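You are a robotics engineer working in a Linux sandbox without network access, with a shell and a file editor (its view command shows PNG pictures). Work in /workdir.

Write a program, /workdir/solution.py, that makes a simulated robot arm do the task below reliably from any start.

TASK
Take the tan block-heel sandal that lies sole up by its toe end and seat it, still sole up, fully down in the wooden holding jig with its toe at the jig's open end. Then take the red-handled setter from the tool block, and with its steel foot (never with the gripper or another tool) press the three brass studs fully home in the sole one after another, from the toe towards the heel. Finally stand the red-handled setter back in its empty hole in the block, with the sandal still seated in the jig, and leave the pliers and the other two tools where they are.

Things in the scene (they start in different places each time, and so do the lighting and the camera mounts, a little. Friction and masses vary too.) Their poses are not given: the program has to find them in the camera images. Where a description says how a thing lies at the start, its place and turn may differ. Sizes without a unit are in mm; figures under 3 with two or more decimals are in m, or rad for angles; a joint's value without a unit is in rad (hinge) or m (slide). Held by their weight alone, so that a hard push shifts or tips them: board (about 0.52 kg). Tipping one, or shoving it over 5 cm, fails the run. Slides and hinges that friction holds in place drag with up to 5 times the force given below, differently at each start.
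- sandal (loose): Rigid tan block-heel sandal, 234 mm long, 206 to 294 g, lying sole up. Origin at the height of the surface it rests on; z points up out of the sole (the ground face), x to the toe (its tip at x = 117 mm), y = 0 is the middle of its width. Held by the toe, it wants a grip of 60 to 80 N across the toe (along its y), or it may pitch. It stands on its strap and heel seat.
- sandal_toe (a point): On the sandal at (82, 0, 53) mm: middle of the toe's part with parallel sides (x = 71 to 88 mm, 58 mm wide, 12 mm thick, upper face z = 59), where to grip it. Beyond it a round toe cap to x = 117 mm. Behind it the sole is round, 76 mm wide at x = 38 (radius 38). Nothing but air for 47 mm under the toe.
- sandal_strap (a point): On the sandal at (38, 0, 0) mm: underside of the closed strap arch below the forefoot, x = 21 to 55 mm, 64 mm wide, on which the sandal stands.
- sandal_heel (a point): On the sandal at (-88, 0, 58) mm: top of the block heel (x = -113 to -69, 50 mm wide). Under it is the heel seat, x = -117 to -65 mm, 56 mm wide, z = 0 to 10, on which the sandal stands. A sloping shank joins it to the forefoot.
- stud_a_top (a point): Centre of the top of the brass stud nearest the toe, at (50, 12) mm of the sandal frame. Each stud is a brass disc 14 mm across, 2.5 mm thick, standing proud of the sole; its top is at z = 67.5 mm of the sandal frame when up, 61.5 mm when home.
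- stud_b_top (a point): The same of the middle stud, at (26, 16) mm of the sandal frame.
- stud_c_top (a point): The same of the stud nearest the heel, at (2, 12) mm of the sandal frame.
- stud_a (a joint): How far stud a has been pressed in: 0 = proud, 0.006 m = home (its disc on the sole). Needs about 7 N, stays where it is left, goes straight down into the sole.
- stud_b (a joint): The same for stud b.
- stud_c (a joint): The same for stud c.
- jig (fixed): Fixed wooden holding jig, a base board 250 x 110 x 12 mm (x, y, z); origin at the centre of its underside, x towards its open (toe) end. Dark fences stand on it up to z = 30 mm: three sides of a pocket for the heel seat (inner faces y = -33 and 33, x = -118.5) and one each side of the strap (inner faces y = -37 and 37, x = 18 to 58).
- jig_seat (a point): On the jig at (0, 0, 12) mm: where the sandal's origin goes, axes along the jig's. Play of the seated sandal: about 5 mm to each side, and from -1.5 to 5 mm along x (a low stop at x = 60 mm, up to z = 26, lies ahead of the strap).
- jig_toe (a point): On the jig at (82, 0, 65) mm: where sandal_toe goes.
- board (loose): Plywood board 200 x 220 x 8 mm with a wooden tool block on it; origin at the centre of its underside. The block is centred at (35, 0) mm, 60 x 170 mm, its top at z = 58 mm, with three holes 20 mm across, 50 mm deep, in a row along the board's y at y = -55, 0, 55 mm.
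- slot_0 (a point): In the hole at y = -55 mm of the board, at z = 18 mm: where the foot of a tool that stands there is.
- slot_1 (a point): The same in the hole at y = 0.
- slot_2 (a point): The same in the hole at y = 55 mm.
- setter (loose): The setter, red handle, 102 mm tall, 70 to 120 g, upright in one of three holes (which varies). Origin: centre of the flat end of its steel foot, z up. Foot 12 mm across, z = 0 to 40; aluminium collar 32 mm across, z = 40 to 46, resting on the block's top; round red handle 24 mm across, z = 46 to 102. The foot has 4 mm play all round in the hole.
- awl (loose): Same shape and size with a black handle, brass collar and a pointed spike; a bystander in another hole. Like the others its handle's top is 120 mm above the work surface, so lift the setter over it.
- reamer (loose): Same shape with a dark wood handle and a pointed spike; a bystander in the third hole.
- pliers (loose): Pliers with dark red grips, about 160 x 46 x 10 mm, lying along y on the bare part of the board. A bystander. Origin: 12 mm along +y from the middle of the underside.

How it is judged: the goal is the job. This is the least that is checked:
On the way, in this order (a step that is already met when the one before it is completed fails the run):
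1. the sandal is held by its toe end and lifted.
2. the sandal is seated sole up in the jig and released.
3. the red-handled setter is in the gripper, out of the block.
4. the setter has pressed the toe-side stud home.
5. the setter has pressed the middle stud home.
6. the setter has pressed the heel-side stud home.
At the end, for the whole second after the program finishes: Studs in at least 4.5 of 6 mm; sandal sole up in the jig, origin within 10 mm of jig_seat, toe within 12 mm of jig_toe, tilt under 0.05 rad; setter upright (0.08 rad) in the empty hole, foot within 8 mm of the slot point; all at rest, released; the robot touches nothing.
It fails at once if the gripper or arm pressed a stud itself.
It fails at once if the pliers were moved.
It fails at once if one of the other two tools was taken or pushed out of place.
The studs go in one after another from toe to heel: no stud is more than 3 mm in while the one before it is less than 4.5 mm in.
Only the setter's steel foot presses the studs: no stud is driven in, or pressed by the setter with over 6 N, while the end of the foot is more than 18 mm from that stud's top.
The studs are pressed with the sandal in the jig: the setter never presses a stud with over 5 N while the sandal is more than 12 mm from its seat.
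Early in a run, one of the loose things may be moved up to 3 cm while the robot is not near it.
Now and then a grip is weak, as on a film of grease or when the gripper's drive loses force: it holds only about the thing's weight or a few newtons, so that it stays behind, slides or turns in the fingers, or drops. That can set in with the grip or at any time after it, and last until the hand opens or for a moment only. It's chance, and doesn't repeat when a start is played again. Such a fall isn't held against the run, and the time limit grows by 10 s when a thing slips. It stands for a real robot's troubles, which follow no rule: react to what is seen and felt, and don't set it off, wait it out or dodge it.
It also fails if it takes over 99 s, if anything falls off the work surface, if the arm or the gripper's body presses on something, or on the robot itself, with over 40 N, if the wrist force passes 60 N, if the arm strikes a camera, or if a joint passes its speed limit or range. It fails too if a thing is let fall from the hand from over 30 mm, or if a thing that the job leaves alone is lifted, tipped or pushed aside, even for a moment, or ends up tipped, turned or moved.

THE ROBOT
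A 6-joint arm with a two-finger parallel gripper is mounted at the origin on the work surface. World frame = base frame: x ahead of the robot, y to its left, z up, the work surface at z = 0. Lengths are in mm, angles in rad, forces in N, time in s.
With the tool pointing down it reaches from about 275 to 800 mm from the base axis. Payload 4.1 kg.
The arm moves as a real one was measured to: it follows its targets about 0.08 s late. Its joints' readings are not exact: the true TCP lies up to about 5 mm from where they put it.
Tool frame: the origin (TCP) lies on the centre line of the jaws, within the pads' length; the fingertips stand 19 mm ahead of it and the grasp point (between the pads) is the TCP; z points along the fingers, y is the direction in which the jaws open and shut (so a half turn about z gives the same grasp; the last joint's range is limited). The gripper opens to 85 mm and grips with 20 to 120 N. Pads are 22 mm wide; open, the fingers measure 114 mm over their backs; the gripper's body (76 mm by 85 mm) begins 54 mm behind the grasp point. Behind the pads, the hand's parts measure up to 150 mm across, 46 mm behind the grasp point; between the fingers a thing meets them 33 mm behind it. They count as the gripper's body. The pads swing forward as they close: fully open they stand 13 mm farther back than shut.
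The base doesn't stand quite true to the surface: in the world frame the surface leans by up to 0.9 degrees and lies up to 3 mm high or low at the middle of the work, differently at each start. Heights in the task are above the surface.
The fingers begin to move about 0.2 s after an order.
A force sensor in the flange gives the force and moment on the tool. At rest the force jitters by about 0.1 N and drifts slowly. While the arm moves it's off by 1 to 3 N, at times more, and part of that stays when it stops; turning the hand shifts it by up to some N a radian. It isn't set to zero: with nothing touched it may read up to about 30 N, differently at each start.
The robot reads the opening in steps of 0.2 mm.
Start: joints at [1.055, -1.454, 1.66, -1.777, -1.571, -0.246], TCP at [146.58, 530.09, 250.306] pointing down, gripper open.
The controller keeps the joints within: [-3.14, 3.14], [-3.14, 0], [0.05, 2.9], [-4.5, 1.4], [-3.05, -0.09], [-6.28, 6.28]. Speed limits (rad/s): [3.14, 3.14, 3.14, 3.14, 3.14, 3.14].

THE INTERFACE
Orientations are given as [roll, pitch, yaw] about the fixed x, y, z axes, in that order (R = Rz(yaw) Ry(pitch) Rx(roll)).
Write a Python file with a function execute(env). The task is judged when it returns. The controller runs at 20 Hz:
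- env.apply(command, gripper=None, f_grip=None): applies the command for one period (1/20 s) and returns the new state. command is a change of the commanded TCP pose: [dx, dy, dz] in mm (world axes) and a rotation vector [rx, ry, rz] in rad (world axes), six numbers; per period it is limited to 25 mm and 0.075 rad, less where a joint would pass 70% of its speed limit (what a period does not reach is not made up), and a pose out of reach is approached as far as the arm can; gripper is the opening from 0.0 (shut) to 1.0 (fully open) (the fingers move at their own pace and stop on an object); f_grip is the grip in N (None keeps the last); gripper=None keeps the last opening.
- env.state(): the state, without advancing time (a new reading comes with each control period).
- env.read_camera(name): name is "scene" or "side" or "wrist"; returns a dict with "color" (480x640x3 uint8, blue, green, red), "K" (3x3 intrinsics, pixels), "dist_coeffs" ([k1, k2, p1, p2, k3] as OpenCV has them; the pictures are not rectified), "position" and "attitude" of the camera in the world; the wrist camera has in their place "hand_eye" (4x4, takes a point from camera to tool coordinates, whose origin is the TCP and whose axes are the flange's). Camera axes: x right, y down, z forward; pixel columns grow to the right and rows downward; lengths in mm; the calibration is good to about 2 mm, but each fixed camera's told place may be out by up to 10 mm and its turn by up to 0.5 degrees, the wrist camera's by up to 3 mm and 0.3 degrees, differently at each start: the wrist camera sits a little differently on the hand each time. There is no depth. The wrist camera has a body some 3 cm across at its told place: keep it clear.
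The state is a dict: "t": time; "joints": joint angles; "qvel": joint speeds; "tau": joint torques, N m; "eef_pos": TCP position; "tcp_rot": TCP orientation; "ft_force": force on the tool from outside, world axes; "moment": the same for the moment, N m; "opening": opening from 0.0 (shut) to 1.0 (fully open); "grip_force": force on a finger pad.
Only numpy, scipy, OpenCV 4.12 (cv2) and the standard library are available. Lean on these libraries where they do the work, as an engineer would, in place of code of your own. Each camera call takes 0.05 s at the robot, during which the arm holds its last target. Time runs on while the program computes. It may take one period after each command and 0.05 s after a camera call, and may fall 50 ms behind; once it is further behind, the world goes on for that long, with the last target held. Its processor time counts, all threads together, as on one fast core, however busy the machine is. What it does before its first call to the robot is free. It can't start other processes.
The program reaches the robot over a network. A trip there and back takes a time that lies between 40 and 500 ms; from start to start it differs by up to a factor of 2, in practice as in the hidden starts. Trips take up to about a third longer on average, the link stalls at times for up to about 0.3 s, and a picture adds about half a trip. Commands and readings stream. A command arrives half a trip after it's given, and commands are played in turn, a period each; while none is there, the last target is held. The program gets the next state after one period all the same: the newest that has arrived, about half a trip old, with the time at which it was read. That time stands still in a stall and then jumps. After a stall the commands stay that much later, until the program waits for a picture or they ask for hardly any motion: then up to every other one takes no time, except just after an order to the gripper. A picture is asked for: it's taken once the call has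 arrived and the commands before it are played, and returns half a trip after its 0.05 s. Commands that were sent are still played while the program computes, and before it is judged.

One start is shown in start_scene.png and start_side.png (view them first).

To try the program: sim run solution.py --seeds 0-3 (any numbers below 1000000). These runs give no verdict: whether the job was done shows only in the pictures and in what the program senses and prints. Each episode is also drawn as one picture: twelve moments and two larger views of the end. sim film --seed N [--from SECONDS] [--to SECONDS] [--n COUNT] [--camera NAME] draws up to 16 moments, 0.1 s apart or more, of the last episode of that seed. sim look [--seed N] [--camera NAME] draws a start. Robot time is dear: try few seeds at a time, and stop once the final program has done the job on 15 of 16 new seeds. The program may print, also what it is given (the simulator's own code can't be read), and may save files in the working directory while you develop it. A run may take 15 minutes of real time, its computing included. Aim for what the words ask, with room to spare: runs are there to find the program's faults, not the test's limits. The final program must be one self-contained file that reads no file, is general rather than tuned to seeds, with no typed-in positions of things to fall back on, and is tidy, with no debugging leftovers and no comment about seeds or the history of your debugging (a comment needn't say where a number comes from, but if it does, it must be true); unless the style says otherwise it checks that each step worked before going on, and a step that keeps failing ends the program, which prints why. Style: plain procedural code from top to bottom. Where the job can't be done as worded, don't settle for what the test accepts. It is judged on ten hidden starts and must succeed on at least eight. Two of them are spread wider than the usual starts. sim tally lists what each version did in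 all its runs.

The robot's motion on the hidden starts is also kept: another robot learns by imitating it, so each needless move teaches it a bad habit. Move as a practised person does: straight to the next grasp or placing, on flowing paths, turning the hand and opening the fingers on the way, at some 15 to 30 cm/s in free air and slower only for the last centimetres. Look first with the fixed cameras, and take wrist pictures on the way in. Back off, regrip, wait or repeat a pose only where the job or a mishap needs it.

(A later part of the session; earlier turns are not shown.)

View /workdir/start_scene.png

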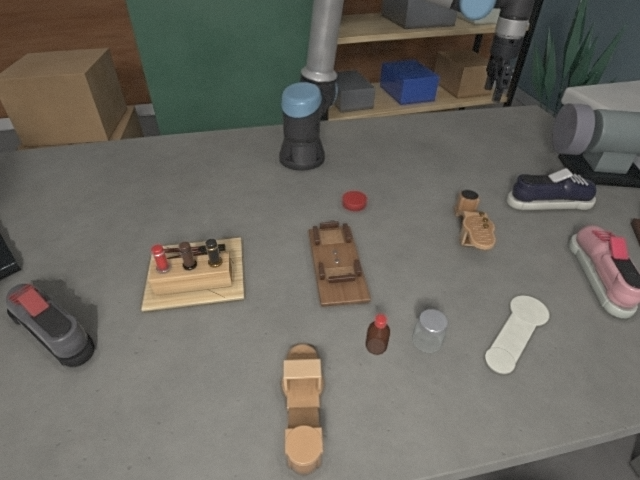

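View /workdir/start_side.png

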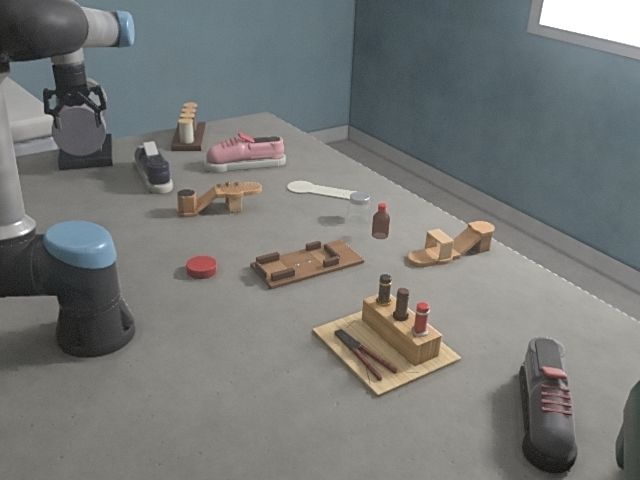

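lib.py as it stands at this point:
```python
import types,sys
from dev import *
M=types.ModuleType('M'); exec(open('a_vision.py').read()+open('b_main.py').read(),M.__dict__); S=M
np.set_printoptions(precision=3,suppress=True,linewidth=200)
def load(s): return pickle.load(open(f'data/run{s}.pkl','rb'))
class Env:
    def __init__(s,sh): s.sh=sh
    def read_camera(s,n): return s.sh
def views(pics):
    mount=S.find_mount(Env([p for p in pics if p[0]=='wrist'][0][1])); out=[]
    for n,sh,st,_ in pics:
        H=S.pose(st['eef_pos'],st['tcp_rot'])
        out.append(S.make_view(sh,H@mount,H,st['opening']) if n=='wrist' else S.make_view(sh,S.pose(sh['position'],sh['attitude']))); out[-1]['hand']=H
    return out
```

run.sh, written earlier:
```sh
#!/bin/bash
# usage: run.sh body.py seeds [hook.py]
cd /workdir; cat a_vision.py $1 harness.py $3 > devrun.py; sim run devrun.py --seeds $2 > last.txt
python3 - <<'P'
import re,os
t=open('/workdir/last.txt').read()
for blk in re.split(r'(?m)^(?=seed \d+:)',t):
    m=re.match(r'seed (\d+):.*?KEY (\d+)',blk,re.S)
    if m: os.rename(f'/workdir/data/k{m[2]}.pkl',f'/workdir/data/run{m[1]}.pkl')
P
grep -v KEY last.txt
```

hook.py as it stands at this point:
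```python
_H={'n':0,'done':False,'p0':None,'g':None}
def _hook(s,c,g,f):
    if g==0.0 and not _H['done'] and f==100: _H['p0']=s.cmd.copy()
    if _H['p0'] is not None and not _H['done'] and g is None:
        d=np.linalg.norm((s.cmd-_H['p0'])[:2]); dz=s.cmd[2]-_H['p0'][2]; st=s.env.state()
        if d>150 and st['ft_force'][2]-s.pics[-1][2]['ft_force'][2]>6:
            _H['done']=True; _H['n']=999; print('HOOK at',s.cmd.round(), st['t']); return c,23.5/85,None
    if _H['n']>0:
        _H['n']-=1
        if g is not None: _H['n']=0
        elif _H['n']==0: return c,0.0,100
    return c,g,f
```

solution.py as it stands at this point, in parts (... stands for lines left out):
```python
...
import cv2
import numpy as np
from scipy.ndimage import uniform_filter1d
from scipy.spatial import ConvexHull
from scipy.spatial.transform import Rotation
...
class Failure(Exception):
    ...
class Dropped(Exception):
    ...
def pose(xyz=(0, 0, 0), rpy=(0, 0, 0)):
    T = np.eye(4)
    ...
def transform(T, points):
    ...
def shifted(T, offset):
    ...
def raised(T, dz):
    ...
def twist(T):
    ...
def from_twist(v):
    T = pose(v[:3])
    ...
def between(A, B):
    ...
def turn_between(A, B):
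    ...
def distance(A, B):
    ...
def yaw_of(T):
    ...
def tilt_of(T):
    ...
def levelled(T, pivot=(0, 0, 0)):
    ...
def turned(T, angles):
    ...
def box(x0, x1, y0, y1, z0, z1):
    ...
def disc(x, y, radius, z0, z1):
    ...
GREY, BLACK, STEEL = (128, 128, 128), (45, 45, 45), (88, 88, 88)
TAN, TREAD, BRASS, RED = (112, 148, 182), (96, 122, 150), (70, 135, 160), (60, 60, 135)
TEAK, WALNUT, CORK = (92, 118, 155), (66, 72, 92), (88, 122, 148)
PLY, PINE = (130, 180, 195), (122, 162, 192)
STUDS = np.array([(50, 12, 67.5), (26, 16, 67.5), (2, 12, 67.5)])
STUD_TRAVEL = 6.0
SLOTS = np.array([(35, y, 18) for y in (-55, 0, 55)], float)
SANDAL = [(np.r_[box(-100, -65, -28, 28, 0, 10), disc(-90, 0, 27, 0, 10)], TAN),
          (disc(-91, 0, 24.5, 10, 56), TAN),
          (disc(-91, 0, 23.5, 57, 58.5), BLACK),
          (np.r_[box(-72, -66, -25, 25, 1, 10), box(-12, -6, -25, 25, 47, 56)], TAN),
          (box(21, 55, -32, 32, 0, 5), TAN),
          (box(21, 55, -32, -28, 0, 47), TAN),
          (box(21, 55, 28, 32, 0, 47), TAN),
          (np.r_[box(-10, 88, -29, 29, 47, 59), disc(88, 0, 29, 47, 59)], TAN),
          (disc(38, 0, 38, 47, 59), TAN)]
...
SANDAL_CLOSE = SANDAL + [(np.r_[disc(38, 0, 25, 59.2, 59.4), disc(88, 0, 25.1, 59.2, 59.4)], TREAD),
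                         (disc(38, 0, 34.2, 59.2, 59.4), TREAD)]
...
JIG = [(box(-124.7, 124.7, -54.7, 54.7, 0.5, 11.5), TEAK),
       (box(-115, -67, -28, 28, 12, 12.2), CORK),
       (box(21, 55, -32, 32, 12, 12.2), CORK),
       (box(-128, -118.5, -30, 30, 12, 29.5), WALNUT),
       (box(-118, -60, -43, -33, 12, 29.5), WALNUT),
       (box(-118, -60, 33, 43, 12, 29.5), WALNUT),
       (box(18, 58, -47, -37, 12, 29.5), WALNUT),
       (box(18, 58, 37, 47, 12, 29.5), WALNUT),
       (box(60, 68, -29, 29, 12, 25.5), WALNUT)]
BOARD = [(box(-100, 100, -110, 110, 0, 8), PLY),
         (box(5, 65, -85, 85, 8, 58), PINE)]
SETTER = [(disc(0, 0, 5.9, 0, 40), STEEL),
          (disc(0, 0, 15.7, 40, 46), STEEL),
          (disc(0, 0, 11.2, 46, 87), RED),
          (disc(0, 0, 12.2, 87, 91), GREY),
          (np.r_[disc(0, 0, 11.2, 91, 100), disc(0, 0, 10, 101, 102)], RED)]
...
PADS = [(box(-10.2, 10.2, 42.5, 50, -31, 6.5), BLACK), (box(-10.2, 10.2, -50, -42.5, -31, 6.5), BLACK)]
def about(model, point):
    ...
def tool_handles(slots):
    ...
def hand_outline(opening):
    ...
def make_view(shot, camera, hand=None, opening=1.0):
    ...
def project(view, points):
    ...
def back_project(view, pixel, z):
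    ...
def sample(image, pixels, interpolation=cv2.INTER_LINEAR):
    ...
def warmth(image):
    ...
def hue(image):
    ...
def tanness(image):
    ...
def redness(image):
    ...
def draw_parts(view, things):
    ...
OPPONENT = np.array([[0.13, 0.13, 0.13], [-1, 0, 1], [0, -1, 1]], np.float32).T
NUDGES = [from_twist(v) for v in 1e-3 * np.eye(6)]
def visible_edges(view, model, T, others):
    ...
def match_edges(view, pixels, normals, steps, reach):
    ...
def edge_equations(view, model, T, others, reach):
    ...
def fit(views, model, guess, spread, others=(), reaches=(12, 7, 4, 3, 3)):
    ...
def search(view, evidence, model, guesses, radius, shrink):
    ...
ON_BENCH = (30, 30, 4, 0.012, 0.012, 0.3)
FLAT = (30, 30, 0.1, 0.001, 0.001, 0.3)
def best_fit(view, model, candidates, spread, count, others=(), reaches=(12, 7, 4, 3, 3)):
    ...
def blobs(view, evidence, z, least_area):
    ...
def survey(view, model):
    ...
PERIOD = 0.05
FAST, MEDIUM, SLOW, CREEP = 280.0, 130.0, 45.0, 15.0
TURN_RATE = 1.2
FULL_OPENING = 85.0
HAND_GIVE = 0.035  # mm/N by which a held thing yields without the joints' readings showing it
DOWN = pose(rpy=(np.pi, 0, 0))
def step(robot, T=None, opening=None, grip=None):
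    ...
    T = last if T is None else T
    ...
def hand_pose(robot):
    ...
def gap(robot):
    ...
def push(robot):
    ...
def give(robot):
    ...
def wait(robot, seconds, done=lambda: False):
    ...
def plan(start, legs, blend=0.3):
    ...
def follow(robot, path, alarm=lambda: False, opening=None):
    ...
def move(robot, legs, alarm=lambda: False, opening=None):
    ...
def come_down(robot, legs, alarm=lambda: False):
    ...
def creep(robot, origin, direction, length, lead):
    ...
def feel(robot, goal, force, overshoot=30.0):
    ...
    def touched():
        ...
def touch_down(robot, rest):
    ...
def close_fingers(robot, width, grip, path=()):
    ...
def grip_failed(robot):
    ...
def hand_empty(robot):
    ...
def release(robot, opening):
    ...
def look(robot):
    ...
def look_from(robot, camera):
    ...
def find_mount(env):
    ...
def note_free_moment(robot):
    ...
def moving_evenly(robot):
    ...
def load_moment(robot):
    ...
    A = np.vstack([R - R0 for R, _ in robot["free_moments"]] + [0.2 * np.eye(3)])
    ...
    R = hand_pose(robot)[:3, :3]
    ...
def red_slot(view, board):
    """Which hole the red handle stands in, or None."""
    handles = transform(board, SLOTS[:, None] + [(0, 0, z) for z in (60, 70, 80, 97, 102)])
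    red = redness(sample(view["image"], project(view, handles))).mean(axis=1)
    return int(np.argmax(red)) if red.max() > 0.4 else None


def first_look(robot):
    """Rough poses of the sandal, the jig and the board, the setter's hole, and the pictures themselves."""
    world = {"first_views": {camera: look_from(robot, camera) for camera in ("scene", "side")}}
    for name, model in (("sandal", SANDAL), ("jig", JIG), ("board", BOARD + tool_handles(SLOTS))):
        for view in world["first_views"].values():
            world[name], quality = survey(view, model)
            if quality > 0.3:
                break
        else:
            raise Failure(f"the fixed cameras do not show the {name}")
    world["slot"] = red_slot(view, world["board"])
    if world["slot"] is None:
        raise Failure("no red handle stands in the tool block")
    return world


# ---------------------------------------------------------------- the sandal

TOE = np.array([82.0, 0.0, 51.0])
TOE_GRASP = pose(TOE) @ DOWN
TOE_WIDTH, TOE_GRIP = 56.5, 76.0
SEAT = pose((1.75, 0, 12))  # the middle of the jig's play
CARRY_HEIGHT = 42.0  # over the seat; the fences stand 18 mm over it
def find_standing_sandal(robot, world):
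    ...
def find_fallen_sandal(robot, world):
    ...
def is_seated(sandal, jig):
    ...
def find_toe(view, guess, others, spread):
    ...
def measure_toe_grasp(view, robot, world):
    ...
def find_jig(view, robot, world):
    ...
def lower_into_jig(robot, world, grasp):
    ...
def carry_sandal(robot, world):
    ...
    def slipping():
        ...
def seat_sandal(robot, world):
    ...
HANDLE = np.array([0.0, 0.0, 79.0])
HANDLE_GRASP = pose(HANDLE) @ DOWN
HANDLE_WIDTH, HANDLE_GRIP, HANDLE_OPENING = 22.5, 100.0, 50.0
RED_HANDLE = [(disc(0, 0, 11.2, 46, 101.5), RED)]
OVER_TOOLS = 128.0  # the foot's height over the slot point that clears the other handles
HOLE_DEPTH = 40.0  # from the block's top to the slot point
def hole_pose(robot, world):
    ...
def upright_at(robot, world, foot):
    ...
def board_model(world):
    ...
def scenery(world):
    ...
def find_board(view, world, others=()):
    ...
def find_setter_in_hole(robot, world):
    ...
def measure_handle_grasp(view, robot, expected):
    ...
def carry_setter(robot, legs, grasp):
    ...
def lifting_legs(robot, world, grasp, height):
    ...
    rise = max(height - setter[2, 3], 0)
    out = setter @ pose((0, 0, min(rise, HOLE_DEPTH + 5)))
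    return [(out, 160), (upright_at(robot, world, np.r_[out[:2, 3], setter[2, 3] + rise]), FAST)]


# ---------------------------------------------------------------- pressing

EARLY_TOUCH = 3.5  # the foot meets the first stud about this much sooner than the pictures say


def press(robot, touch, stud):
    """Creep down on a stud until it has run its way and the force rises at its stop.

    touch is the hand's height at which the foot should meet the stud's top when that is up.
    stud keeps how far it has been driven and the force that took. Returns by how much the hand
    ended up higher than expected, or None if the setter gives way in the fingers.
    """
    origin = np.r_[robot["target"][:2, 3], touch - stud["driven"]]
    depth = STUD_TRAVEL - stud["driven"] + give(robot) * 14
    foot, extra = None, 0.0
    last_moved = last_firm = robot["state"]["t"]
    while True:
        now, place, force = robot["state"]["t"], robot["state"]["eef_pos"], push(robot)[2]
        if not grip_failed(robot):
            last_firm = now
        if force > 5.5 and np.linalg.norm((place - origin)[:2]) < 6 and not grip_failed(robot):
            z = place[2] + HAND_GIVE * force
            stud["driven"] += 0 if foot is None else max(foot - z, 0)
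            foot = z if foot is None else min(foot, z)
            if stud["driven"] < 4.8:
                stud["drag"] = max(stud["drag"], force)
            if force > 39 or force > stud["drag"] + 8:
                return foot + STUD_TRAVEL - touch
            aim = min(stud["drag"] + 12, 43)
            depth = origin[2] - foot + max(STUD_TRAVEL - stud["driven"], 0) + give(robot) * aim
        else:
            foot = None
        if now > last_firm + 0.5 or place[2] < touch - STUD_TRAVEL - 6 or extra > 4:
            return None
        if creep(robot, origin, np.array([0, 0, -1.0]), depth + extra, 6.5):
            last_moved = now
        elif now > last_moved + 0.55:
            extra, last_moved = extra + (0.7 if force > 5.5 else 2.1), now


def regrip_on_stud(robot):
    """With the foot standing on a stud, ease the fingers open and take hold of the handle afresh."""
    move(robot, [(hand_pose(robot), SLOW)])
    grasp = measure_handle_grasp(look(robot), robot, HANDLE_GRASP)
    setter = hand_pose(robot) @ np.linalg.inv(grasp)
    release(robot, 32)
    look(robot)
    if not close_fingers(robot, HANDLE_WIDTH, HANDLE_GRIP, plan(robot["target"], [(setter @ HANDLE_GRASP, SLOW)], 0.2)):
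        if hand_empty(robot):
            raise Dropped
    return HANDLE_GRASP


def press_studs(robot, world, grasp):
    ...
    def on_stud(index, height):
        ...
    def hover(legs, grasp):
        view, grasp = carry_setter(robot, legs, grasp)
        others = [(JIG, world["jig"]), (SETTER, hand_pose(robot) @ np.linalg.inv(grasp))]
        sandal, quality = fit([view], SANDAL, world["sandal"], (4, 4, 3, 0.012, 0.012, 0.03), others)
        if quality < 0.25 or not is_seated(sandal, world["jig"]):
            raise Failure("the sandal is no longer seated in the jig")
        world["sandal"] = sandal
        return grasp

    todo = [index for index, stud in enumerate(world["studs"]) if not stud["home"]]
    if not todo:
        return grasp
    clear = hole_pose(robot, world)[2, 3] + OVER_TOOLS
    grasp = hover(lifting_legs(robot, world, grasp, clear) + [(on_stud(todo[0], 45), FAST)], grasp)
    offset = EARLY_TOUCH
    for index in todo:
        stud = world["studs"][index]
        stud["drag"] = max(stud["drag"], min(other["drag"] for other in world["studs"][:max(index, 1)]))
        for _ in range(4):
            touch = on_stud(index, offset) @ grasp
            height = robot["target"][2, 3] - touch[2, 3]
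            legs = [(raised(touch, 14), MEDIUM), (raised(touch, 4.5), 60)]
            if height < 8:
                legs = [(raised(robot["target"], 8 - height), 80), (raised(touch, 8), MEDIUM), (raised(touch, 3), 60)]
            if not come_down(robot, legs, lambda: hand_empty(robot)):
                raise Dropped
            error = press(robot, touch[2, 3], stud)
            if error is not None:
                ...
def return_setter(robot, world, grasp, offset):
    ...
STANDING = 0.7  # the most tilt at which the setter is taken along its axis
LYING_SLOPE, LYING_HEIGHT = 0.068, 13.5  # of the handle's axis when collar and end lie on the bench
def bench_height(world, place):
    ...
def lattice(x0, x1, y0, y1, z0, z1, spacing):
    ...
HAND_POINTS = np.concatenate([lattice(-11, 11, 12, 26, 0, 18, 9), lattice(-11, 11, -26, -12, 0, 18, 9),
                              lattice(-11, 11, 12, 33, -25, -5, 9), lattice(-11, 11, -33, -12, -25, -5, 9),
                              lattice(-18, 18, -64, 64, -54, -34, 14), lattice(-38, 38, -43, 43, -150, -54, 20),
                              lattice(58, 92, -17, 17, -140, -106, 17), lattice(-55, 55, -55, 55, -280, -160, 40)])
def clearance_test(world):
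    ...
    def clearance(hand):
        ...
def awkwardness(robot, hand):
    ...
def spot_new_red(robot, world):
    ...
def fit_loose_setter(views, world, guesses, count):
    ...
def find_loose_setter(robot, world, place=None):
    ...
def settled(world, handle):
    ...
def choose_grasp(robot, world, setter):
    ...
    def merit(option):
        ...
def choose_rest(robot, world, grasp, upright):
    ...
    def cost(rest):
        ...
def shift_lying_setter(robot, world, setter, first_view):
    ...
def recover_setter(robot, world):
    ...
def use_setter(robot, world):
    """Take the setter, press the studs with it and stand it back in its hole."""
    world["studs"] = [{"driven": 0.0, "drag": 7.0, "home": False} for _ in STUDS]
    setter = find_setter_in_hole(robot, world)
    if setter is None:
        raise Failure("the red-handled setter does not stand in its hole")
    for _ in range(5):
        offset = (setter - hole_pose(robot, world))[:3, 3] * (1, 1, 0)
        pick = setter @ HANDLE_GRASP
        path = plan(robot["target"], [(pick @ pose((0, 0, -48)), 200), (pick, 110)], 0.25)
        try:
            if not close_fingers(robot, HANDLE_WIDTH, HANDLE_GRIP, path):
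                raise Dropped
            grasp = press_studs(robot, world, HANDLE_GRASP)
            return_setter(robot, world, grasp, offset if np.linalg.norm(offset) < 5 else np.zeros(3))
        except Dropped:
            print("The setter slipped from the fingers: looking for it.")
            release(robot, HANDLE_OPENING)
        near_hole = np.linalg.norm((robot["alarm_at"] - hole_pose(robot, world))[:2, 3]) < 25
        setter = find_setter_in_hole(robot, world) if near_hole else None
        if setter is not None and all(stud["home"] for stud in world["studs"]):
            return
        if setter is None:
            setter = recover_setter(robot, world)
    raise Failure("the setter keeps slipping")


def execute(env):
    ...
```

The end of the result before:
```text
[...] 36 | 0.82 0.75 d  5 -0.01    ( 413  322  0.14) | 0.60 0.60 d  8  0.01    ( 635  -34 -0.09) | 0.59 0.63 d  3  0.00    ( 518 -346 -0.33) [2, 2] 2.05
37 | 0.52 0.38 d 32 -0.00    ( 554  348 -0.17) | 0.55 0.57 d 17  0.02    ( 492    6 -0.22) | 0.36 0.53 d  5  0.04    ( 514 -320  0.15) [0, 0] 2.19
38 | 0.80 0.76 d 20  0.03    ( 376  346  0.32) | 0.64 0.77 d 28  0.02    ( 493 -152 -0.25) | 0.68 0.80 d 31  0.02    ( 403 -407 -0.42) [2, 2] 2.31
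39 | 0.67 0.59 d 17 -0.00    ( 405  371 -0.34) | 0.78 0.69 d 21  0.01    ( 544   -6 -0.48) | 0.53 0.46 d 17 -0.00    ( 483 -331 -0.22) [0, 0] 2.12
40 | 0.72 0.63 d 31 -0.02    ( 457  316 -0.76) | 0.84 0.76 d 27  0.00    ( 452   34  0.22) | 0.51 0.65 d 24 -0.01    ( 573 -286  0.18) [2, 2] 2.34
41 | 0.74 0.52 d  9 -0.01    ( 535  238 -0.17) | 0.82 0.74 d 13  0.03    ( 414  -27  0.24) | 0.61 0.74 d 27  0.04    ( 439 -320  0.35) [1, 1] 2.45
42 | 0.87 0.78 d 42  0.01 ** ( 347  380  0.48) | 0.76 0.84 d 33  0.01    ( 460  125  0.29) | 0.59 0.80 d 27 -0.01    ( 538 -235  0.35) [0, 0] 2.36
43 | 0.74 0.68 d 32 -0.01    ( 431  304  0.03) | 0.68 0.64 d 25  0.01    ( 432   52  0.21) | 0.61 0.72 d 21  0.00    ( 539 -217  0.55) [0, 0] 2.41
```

```bash
cd /workdir; cat > t27.py <<'E'
from lib import *
for s in (0,1,2,3,5,6,7,8,9,10,11,12,16,17,19):
    pics,log,fits=load(s); V=[S.make_view(sh,S.pose(sh['position'],sh['attitude'])) for _,sh,_,_ in pics[:2]]
    f=[f for f in fits if len(f[3])==9 and f[0]>2][-1]
    r=[S.survey(v,S.JIG)[0] for v in V]
    e=[S.twist(S.between(f[6],T))[[0,1,5]] for T in r]; m=(e[0]+e[1])/2
    print(s,*['%5.1f %6.3f |'%(np.hypot(*x[:2]),x[2]) for x in (e[0],e[1],m)])
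E
python3 t27.py
```

```text
0  17.6 -0.015 |   9.5 -0.004 |  13.2 -0.009 |
1   9.2 -0.003 |  20.2 -0.010 |  12.6 -0.007 |
2   7.4 -0.013 |  24.2  0.013 |  13.2 -0.000 |
3   5.1 -0.010 |  20.4  0.012 |  11.0  0.001 |
5   7.8 -0.001 |  11.9 -0.007 |   2.2 -0.004 |
6   1.8 -0.005 |  21.5 -0.001 |   9.9 -0.003 |
7  15.0 -0.016 |  12.1  0.016 |  12.8  0.000 |
8  11.9 -0.011 |  20.0  0.007 |  12.3 -0.002 |
9   6.8 -0.014 |  17.7 -0.007 |  12.1 -0.011 |
10  10.1 -0.015 |  20.7 -0.010 |  15.4 -0.012 |
11   9.6 -0.010 |   8.7 -0.007 |   0.5 -0.009 |
12   8.5 -0.011 |  13.4  0.030 |   2.9  0.010 |
16   6.7 -0.011 |   8.3 -0.005 |   7.4 -0.008 |
17   3.4 -0.007 |   7.3  0.021 |   2.2  0.007 |
19  14.6 -0.008 |   3.5  0.008 |   8.0 -0.000 |
```

```bash
cd /workdir; python3 - <<'E'
s=open('b_main.py').read()
def rep(a,b):
    global s
    assert s.count(a)==1,(s.count(a),a); s=s.replace(a,b)
a=s.index('def first_look'); b=s.index('# ---------------------------------------------------------------- the sandal')
s=s[:a]+'''def locate(views, name, model):
    """A thing's rough pose and the picture it comes from. The side camera settles doubtful cases."""
    T, quality = survey(views["scene"], model)
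    view = views["scene"]
    if quality < 0.55:
        other, other_quality = survey(views["side"], model)
        if other_quality > quality and (quality < 0.3 or distance(T, other) > 70 or turn_between(T, other) > 0.3):
            T, quality, view = other, other_quality, views["side"]
    print("  survey", name, round(float(quality), 2), view is views["scene"]) #DBG
    if quality < 0.3:
        raise Failure(f"the fixed cameras do not show the {name}")
    return T, view


def first_look(robot):
    """Rough poses of the sandal, the jig and the board, the setter's hole, and the pictures themselves."""
    views = {camera: look_from(robot, camera) for camera in ("scene", "side")}
    sandal, _ = locate(views, "sandal", SANDAL)
    jig, _ = locate(views, "jig", JIG)
    board, view = locate(views, "tool board", BOARD + tool_handles(SLOTS))
    return {"first_views": views, "sandal": sandal, "jig": jig, "board": board, "slot": red_slot(view, board)}


'''+s[b:]
rep('''    """Which hole the red handle stands in, or None."""''','''    """Which hole the red handle stands in."""''')
rep('''    return int(np.argmax(red)) if red.max() > 0.4 else None
''','''    if red.max() < 0.4:
        raise Failure("no red handle stands in the tool block")
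    return int(np.argmax(red))
''')
# pressing after a give-way
rep('''def press(robot, touch, stud):''','''def press(robot, touch, stud, lead):''')
rep('''    stud keeps how far it has been driven and the force that took. Returns by how much the hand
    ended up higher than expected, or None if the setter gives way in the fingers.
''','''    stud keeps how far it has been driven and the force that took; lead is as for creep.
    Returns by how much the hand ended up higher than expected, or None if the setter gives way.
''')
rep("depth + extra, 6.5):","depth + extra, lead):")
rep('''        stud["drag"] = max(stud["drag"], min(other["drag"] for other in world["studs"][:max(index, 1)]))
        for _ in range(4):
''','''        drags = [other["drag"] for other in world["studs"] if other["driven"] > 4.8]
        stud["drag"] = max(stud["drag"], min(drags, default=0))
        for _ in range(4):
''')
rep('''            error = press(robot, touch[2, 3], stud)
''','''            # A stud that was pressed with a failing grip may be further in than was felt.
            error = press(robot, touch[2, 3], stud, 27 * give(robot) if stud["tried"] else 6.5)
            stud["tried"] = True
''')
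rep('''"drag": 7.0, "home": False}''','''"drag": 7.0, "tried": False, "home": False}''')
open('b_main.py','w').write(s)
E
python3 show.py t 19 15.6 22.3 2
```

```text
15.65 cz 163.20 [482.59 159.85 175.49] [-4.39 -8.66  9.10] [-0.14  0.03 -0.05] o 21.9 g 98 
15.75 cz 160.47 [482.60 159.78 167.19] [-3.93 -9.52  8.92] [-0.12  0.04 -0.05] o 21.9 g 98 
15.84 cz 158.97 [482.63 159.78 162.75] [-4.19 -8.66  8.91] [-0.13  0.03 -0.05] o 21.9 g 98 
15.95 cz 157.47 [482.86 159.80 160.34] [-6.66 -9.51 20.99] [-0.16  0.64 -0.05] o 21.9 g 99 
16.05 cz 155.97 [483.15 159.83 159.34] [-6.62 -8.85 20.54] [-0.17  0.69 -0.04] o 21.9 g 99 
16.15 cz 154.47 [483.14 159.84 157.88] [-7.34 -9.21 21.34] [-0.19  0.70 -0.05] o 21.9 g 99 
16.25 cz 152.97 [483.16 159.84 156.41] [-7.18 -9.13 21.59] [-0.18  0.68 -0.05] o 21.9 g 99 
16.35 cz 152.27 [483.23 159.83 154.95] [-6.41 -9.21 21.34] [-0.17  0.52 -0.05] o 23.6 g 12 
16.44 cz 152.27 [483.38 159.83 153.84] [-7.82 -9.41 31.48] [-0.19  0.99 -0.04] o 23.6 g 13 
16.55 cz 152.27 [483.59 159.86 153.80] [-8.20 -9.05 31.81] [-0.19  1.07 -0.05] o 23.6 g 13 
16.64 cz 152.27 [483.58 159.87 153.80] [-8.36 -9.01 31.50] [-0.19  1.07 -0.05] o 23.6 g 13 
16.74 cz 152.27 [483.58 159.87 153.81] [-8.04 -9.08 31.24] [-0.20  1.07 -0.04] o 23.6 g 13 
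16.85 cz 152.29 [483.59 159.87 153.80] [-8.08 -9.15 31.38] [-0.19  1.07 -0.05] o 23.6 g 13 
16.95 cz 152.58 [483.59 159.86 153.81] [-8.16 -9.07 31.61] [-0.19  1.07 -0.05] o 23.6 g 13 
17.04 cz 153.06 [483.59 159.87 153.84] [-8.35 -9.38 30.24] [-0.20  1.08 -0.04] o 23.6 g 13 
17.15 cz 153.55 [483.62 159.87 153.96] [-7.35 -9.34 25.76] [-0.22  0.88 -0.04] o 23.6 g 13 
17.24 cz 153.79 [483.68 159.88 154.09] [-6.70 -9.04 20.66] [-0.19  0.64 -0.04] o 23.6 g 12 
17.60 cz 153.80 [483.76 159.91 154.21] [-6.28 -9.02 15.65] [-0.14  0.42 -0.05] o 23.6 g 12 0.3764705882352941
17.71 cz 153.80 [483.76 159.88 154.20] [-6.06 -8.85 15.61] [-0.14  0.41 -0.05] o 23.6 g 12 
17.81 cz 153.80 [483.77 159.90 154.21] [-6.08 -8.88 15.65] [-0.14  0.42 -0.05] o 23.6 g 12 
17.90 cz 153.80 [483.63 159.88 153.98] [-5.07 -8.73  9.68] [-0.14  0.04 -0.05] o 29.4 g 0 
18.20 cz 153.95 [483.56 159.87 153.79] [-4.93 -9.06  9.70] [-0.13  0.03 -0.05] o 32.1 g 0 
18.31 cz 154.13 [483.58 159.88 153.84] [-5.17 -9.07  9.60] [-0.14  0.03 -0.05] o 32.1 g 0 
18.40 cz 154.19 [483.65 159.90 154.00] [-4.94 -9.10  9.76] [-0.13  0.03 -0.05] o 32.1 g 0 
18.51 cz 154.19 [483.73 159.89 154.14] [-5.02 -9.17  9.83] [-0.14  0.03 -0.05] o 32.1 g 0 
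18.61 cz 154.19 [483.74 159.90 154.18] [-4.91 -9.27  9.65] [-0.13  0.03 -0.05] o 32.1 g 0 
18.70 cz 154.19 [483.85 159.90 154.34] [-5.72 -9.60 15.59] [-0.19  0.28 -0.05] o 21.9 g 97 
18.81 cz 154.89 [483.88 159.91 154.42] [-5.31 -9.27 13.08] [-0.13  0.13 -0.04] o 21.9 g 98 
18.91 cz 158.68 [483.83 159.91 154.48] [-4.51 -8.90 10.17] [-0.11 -0.06 -0.05] o 21.9 g 98 
19.01 cz 165.74 [483.55 159.87 155.62] [-4.69 -9.31  8.07] [-0.13  0.04 -0.05] o 21.9 g 98 
19.11 cz 173.17 [483.35 159.85 160.20] [-4.17 -9.50  8.17] [-0.13  0.03 -0.04] o 21.9 g 98 
19.21 cz 177.74 [483.15 159.83 167.39] [-3.86 -9.48  8.50] [-0.13  0.03 -0.05] o 21.9 g 98 
19.30 cz 178.87 [483.00 159.81 173.73] [-4.87 -8.96  9.53] [-0.14  0.03 -0.04] o 21.9 g 98 
19.69 cz 178.70 [482.72 159.78 178.81] [-4.71 -9.31  8.84] [-0.12  0.03 -0.04] o 21.9 g 98 
19.79 cz 175.96 [482.73 159.78 178.79] [-4.63 -9.35  8.74] [-0.13  0.03 -0.04] o 21.9 g 98 
19.89 cz 170.24 [482.70 159.78 177.89] [-3.75 -9.43  9.96] [-0.14  0.02 -0.04] o 21.9 g 98 
19.99 cz 165.03 [482.46 159.78 174.50] [-4.34 -9.94  9.78] [-0.14  0.03 -0.05] o 21.9 g 98 
20.08 cz 162.25 [482.23 159.75 169.37] [-4.68 -9.95  7.49] [-0.13  0.03 -0.05] o 21.9 g 98 
20.19 cz 160.75 [482.04 159.74 165.06] [-3.54 -8.94  9.20] [-0.13  0.05 -0.03] o 21.9 g 98 
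20.29 cz 159.25 [482.07 159.75 162.64] [-4.83 -9.25  8.99] [-0.13  0.03 -0.05] o 21.9 g 98 
20.39 cz 157.75 [482.09 159.74 160.95] [-4.88 -8.41  9.03] [-0.13  0.02 -0.04] o 21.9 g 98 
20.49 cz 156.25 [482.12 159.74 159.46] [-3.90 -8.97  8.98] [-0.13  0.03 -0.04] o 21.9 g 98 
20.58 cz 154.75 [482.10 159.74 158.08] [-4.86 -8.92  8.66] [-0.13  0.04 -0.05] o 21.9 g 98 
20.68 cz 153.25 [482.11 159.75 156.59] [-4.63 -9.24  8.69] [-0.13  0.03 -0.04] o 21.9 g 98 
20.79 cz 151.75 [482.10 159.75 154.95] [-4.22 -9.18  9.42] [-0.13  0.04 -0.04] o 21.9 g 98 
20.89 cz 150.99 [482.51 159.78 154.11] [-7.59 -9.36 27.76] [-0.23  0.95 -0.04] o 21.9 g 99 
20.99 cz 149.49 [483.15 159.87 153.74] [-9.51 -9.11 42.00] [-0.00  1.39 -0.04] o 21.9 g 101 
21.09 cz 148.29 [483.84 160.01 153.34] [-9.53 -8.61 55.80] [ 0.31  1.52 -0.02] o 21.9 g 102 
21.18 cz 149.55 [484.49 160.14 153.00] [-9.41 -7.25 66.82] [ 0.62  1.43 -0.01] o 21.9 g 103 
21.29 cz 154.31 [484.77 160.22 152.99] [-9.22 -6.69 64.35] [ 0.71  1.28 -0.03] o 21.9 g 104 
21.38 cz 161.62 [483.86 160.08 153.63] [-8.89 -9.08 39.46] [ 0.15  1.36 -0.03] o 21.9 g 101 
21.49 cz 166.84 [482.08 159.77 156.48] [-4.98 -9.25  7.57] [-0.13  0.04 -0.05] o 21.9 g 98 
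21.58 cz 168.11 [480.98 159.59 162.35] [-3.90 -9.69  9.19] [-0.12 -0.08 -0.05] o 21.9 g 98 
21.68 cz 166.11 [475.56 158.89 166.85] [-3.59 -9.50  9.25] [-0.11 -0.07 -0.05] o 21.9 g 98 
21.79 cz 163.22 [465.76 157.67 167.55] [-5.53 -9.30  8.31] [-0.12  0.11 -0.04] o 21.9 g 98 
21.88 cz 161.35 [459.99 156.97 165.64] [ -4.94 -10.05   9.08] [-0.13  0.14 -0.03] o 21.9 g 98 
21.98 cz 159.85 [458.14 156.72 163.00] [ -4.15 -10.29   8.78] [-0.13  0.05 -0.03] o 21.9 g 98 
22.09 cz 158.35 [457.96 156.69 160.97] [-4.53 -9.30  8.80] [-0.13  0.03 -0.04] o 21.9 g 98 
22.19 cz 156.85 [458.25 156.69 159.87] [-5.83 -9.91 20.70] [-0.19  0.63 -0.03] o 21.9 g 99 
22.29 cz 155.35 [458.40 156.71 158.70] [-6.46 -9.23 21.11] [-0.19  0.68 -0.04] o 21.9 g 99
```

```bash
cd /workdir; python3 - <<'E'
from lib import *
for s in (0,1,2,3,5,6,7,8,9,10,11,12,16,17,19):
    pics,log,fits=load(s); pk={p[3] for p in pics}
    out=[]
    for i in range(1,len(log)):
        a,b=log[i-1][2],log[i][2]; dt=b['t']-a['t']
        if dt>0.115 and i not in pk and i-1 not in pk:
            v=np.linalg.norm(log[i-6][0]-log[i-7][0])/.05
            out.append('%.1f:dt%.2f,dx%.1f(v%.0f)'%(a['t'],dt,np.linalg.norm(b['eef_pos']-a['eef_pos']),v))
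    print(s,out)
E
```

```text
0 ['24.1:dt0.28,dx0.0(v7)', '26.9:dt0.23,dx2.7(v13)', '28.4:dt0.28,dx1.6(v0)']
1 []
2 ['16.8:dt0.16,dx25.4(v218)', '19.0:dt0.18,dx6.1(v35)', '28.4:dt0.12,dx12.4(v107)', '37.6:dt0.25,dx34.1(v203)', '43.8:dt0.22,dx4.7(v39)']
3 ['7.3:dt0.12,dx8.8(v65)']
5 ['3.7:dt0.13,dx0.1(v31)']
6 ['0.9:dt0.24,dx9.3(v60)', '12.2:dt0.19,dx1.3(v7)', '26.0:dt0.14,dx13.8(v98)', '30.8:dt0.15,dx1.6(v0)', '40.8:dt0.12,dx1.7(v15)', '43.6:dt0.18,dx48.8(v280)']
7 ['43.4:dt0.25,dx12.1(v106)']
8 ['2.2:dt0.26,dx44.3(v267)', '11.0:dt0.25,dx28.8(v199)', '17.6:dt0.16,dx0.5(v0)', '26.1:dt0.19,dx6.4(v15)']
9 ['20.9:dt0.18,dx2.4(v15)']
10 ['5.5:dt0.15,dx40.7(v278)', '6.9:dt0.12,dx0.4(v14)', '13.0:dt0.18,dx0.4(v3)']
11 []
12 ['2.7:dt0.21,dx40.0(v267)', '12.9:dt0.12,dx0.0(v0)']
16 []
17 ['5.9:dt0.17,dx45.0(v280)', '14.8:dt0.16,dx1.1(v0)', '23.1:dt0.12,dx5.4(v64)']
19 ['2.4:dt0.20,dx40.1(v242)', '25.0:dt0.15,dx24.3(v170)']
```

```bash
cd /workdir; python3 - <<'E'
s=open('b_main.py').read()
def rep(a,b):
    global s
    assert s.count(a)==1,(s.count(a),a); s=s.replace(a,b)
a=s.index('def press(robot'); b=s.index('def regrip_on_stud')
s=s[:a]+'''def press(robot, touch, stud):
    """Creep down on a stud until it has run its way and the force rises at its stop.

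    touch is the hand's height at which the foot should meet the stud's top when that is up.
    stud keeps how far it has been driven and the force that took. Returns by how much the hand
    ended up higher than expected, or None if the setter gives way in the fingers.
    """
    origin = np.r_[robot["target"][:2, 3], touch - stud["driven"]]
    depth = STUD_TRAVEL - stud["driven"] + give(robot) * 14
    counted, extra = -np.inf, 0.0
    last_moved = last_firm = robot["state"]["t"]
    while True:
        now, place, force = robot["state"]["t"], robot["state"]["eef_pos"], push(robot)[2]
        level = place[2] + HAND_GIVE * force
        if not grip_failed(robot):
            last_firm = now
        if force < 5.5 or np.linalg.norm((place - origin)[:2]) > 6:
            counted = level - 1  # if the readings jump, the stud is taken to have been met at once
        elif not grip_failed(robot):
            if stud["driven"] < NEARLY_HOME:
                stud["drag"] = max(stud["drag"], force)
            stud["driven"] += max(counted - level, 0)
            counted = level if np.isinf(counted) else min(counted, level)
            if force > 39 or force > stud["drag"] + 8:
                print("  pressed", {k: round(float(v), 2) for k, v in stud.items()}, "f %.1f foot %.1f" % (force, level - touch)) #DBG
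                return level + STUD_TRAVEL - touch
            aim = min(stud["drag"] + 12, 43)
            depth = origin[2] - level + max(STUD_TRAVEL - stud["driven"], 0) + give(robot) * aim
        if now > last_firm + 0.5 or place[2] < touch - STUD_TRAVEL - 6 or extra > 4:
            print("  gave way", stud, force, place[2] - touch) #DBG
            return None
        # On a stiff stud, or one that a failing grip left at an unknown depth, the lead bounds the force.
        wary = stud["tried"] or stud["drag"] > 18
        lead = (give(robot) - HAND_GIVE) * (42 + 6 * extra) if wary else 6.5
        before = robot["target"][2, 3]
        creep(robot, origin, np.array([0, 0, -1.0]), depth + extra, lead)
        if robot["target"][2, 3] < before - 0.03:
            last_moved = now
        elif now > last_moved + 0.55:
            extra, last_moved = extra + (0.7 if force > 5.5 else 2.1), now


'''+s[b:]
rep('''            # A stud that was pressed with a failing grip may be further in than was felt.
            error = press(robot, touch[2, 3], stud, 27 * give(robot) if stud["tried"] else 6.5)
''','''            error = press(robot, touch[2, 3], stud)
''')
rep('other["driven"] > 4.8','other["driven"] > NEARLY_HOME')
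rep('''than the pictures say
''','''than the pictures say
NEARLY_HOME = 4.4  # up to this depth the force on a stud is its drag, not its stop
''')
open('b_main.py','w').write(s)
E
source mk.sh; mkw 100 "d>150 and st['ft_force'][2]-s.pics[-1][2]['ft_force'][2]>6" 999 25/85 None; ./run.sh b_main.py 18 hook.py | cut -c1-150
```

```text
seed 18: ran (34.01 s, 0.85 s of it while the program computed)
  peaks (forces smoothed over 0.04 s; joint_speed as a share of its limit): {'wrist_N': 39.83, 'joint_speed': 0.42}
  printed:
      survey sandal 0.76 True
      survey jig 0.72 True
      survey tool board 0.61 False
      mount [-2.85  1.85 -3.48] 0.93171865
      sandal 0.9124278 0.48259755969047546 [-21.657  19.752   1.043   0.009  -0.004   0.   ]
      jig 1.0 [-5.1   -2.018  1.799  0.    -0.001  0.011]
      toe 0.6149133 [-1.41  -0.394 -2.356 -0.001  0.015  0.016] 0.238
      seat push 4.3 dz 0.8
      released 0.5957933 [ 1.088 -1.258  0.791 -0.006 -0.012  0.015]
      board 0.4813502 [ -1.509 -13.546  -0.498  -0.001  -0.014   0.002]
      standing 0.6304211 1.0 [-1.012 -1.399  0.42   0.001 -0.001 -0.   ]
      held [0.75 0.75 0.38 0.32 0.22 0.74] [-0.795  0.017  0.187  0.     0.006 -0.   ] [-1.3  0.   0.2]
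      seated 0.7531715 [ 2.161  2.212 -2.637  0.007 -0.015 -0.001]
    HOOK at [589.  77. 158.] 16.9167
      gave way {'driven': np.float64(2.912752920160216), 'drag': np.float64(12.400502087715848), 'tried': False, 'home': False} 1.0110064352559602 -10
    The setter gave way in the fingers: taking hold of it again.
      held [0.66 0.37 0.64 0.65 0.31 0.29] [-0.656  0.348  5.549  0.     0.003  0.   ] [-0.9  0.4  5.5]
      held [0.76 0.76 0.42 0.34 0.28 0.19] [ 0.208 -0.069 -2.784 -0.     0.     0.   ] [ 0.2 -0.1 -2.8]
      seated 0.753159 [ 2.024  1.418 -1.503  0.009 -0.027 -0.003]
      pressed {'driven': 3.92, 'drag': 39.69, 'tried': 1.0, 'home': 0.0} f 39.7 foot -5.6
      pressed {'driven': 4.8, 'drag': 19.08, 'tried': 0.0, 'home': 0.0} f 27.7 foot -5.8
      pressed {'driven': 4.99, 'drag': 19.08, 'tried': 0.0, 'home': 0.0} f 31.1 foot -5.7
      held [0.77 0.78 0.45 0.33 0.35 0.2 ] [ 0.638 -0.056 -2.072 -0.001 -0.001  0.   ] [ 0.7 -0.1 -2.1]
      board 0.6645768 [ 0.311 -0.052  0.14  -0.002  0.     0.004]
      place-pick [ 0.067 -0.06   0.399 -0.001 -0.001 -0.   ]
      board 0.47362012 [-0.557  1.076  0.434 -0.001 -0.002  0.   ]
      standing 0.6362395 1.0 [ 1.196 -0.214  0.211  0.     0.    -0.   ]
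    Done: the sandal is seated, its studs are home and the setter is back in its hole.
seed 18 drawn, picture: /workdir/pics/film_76_18.png
1 run
```

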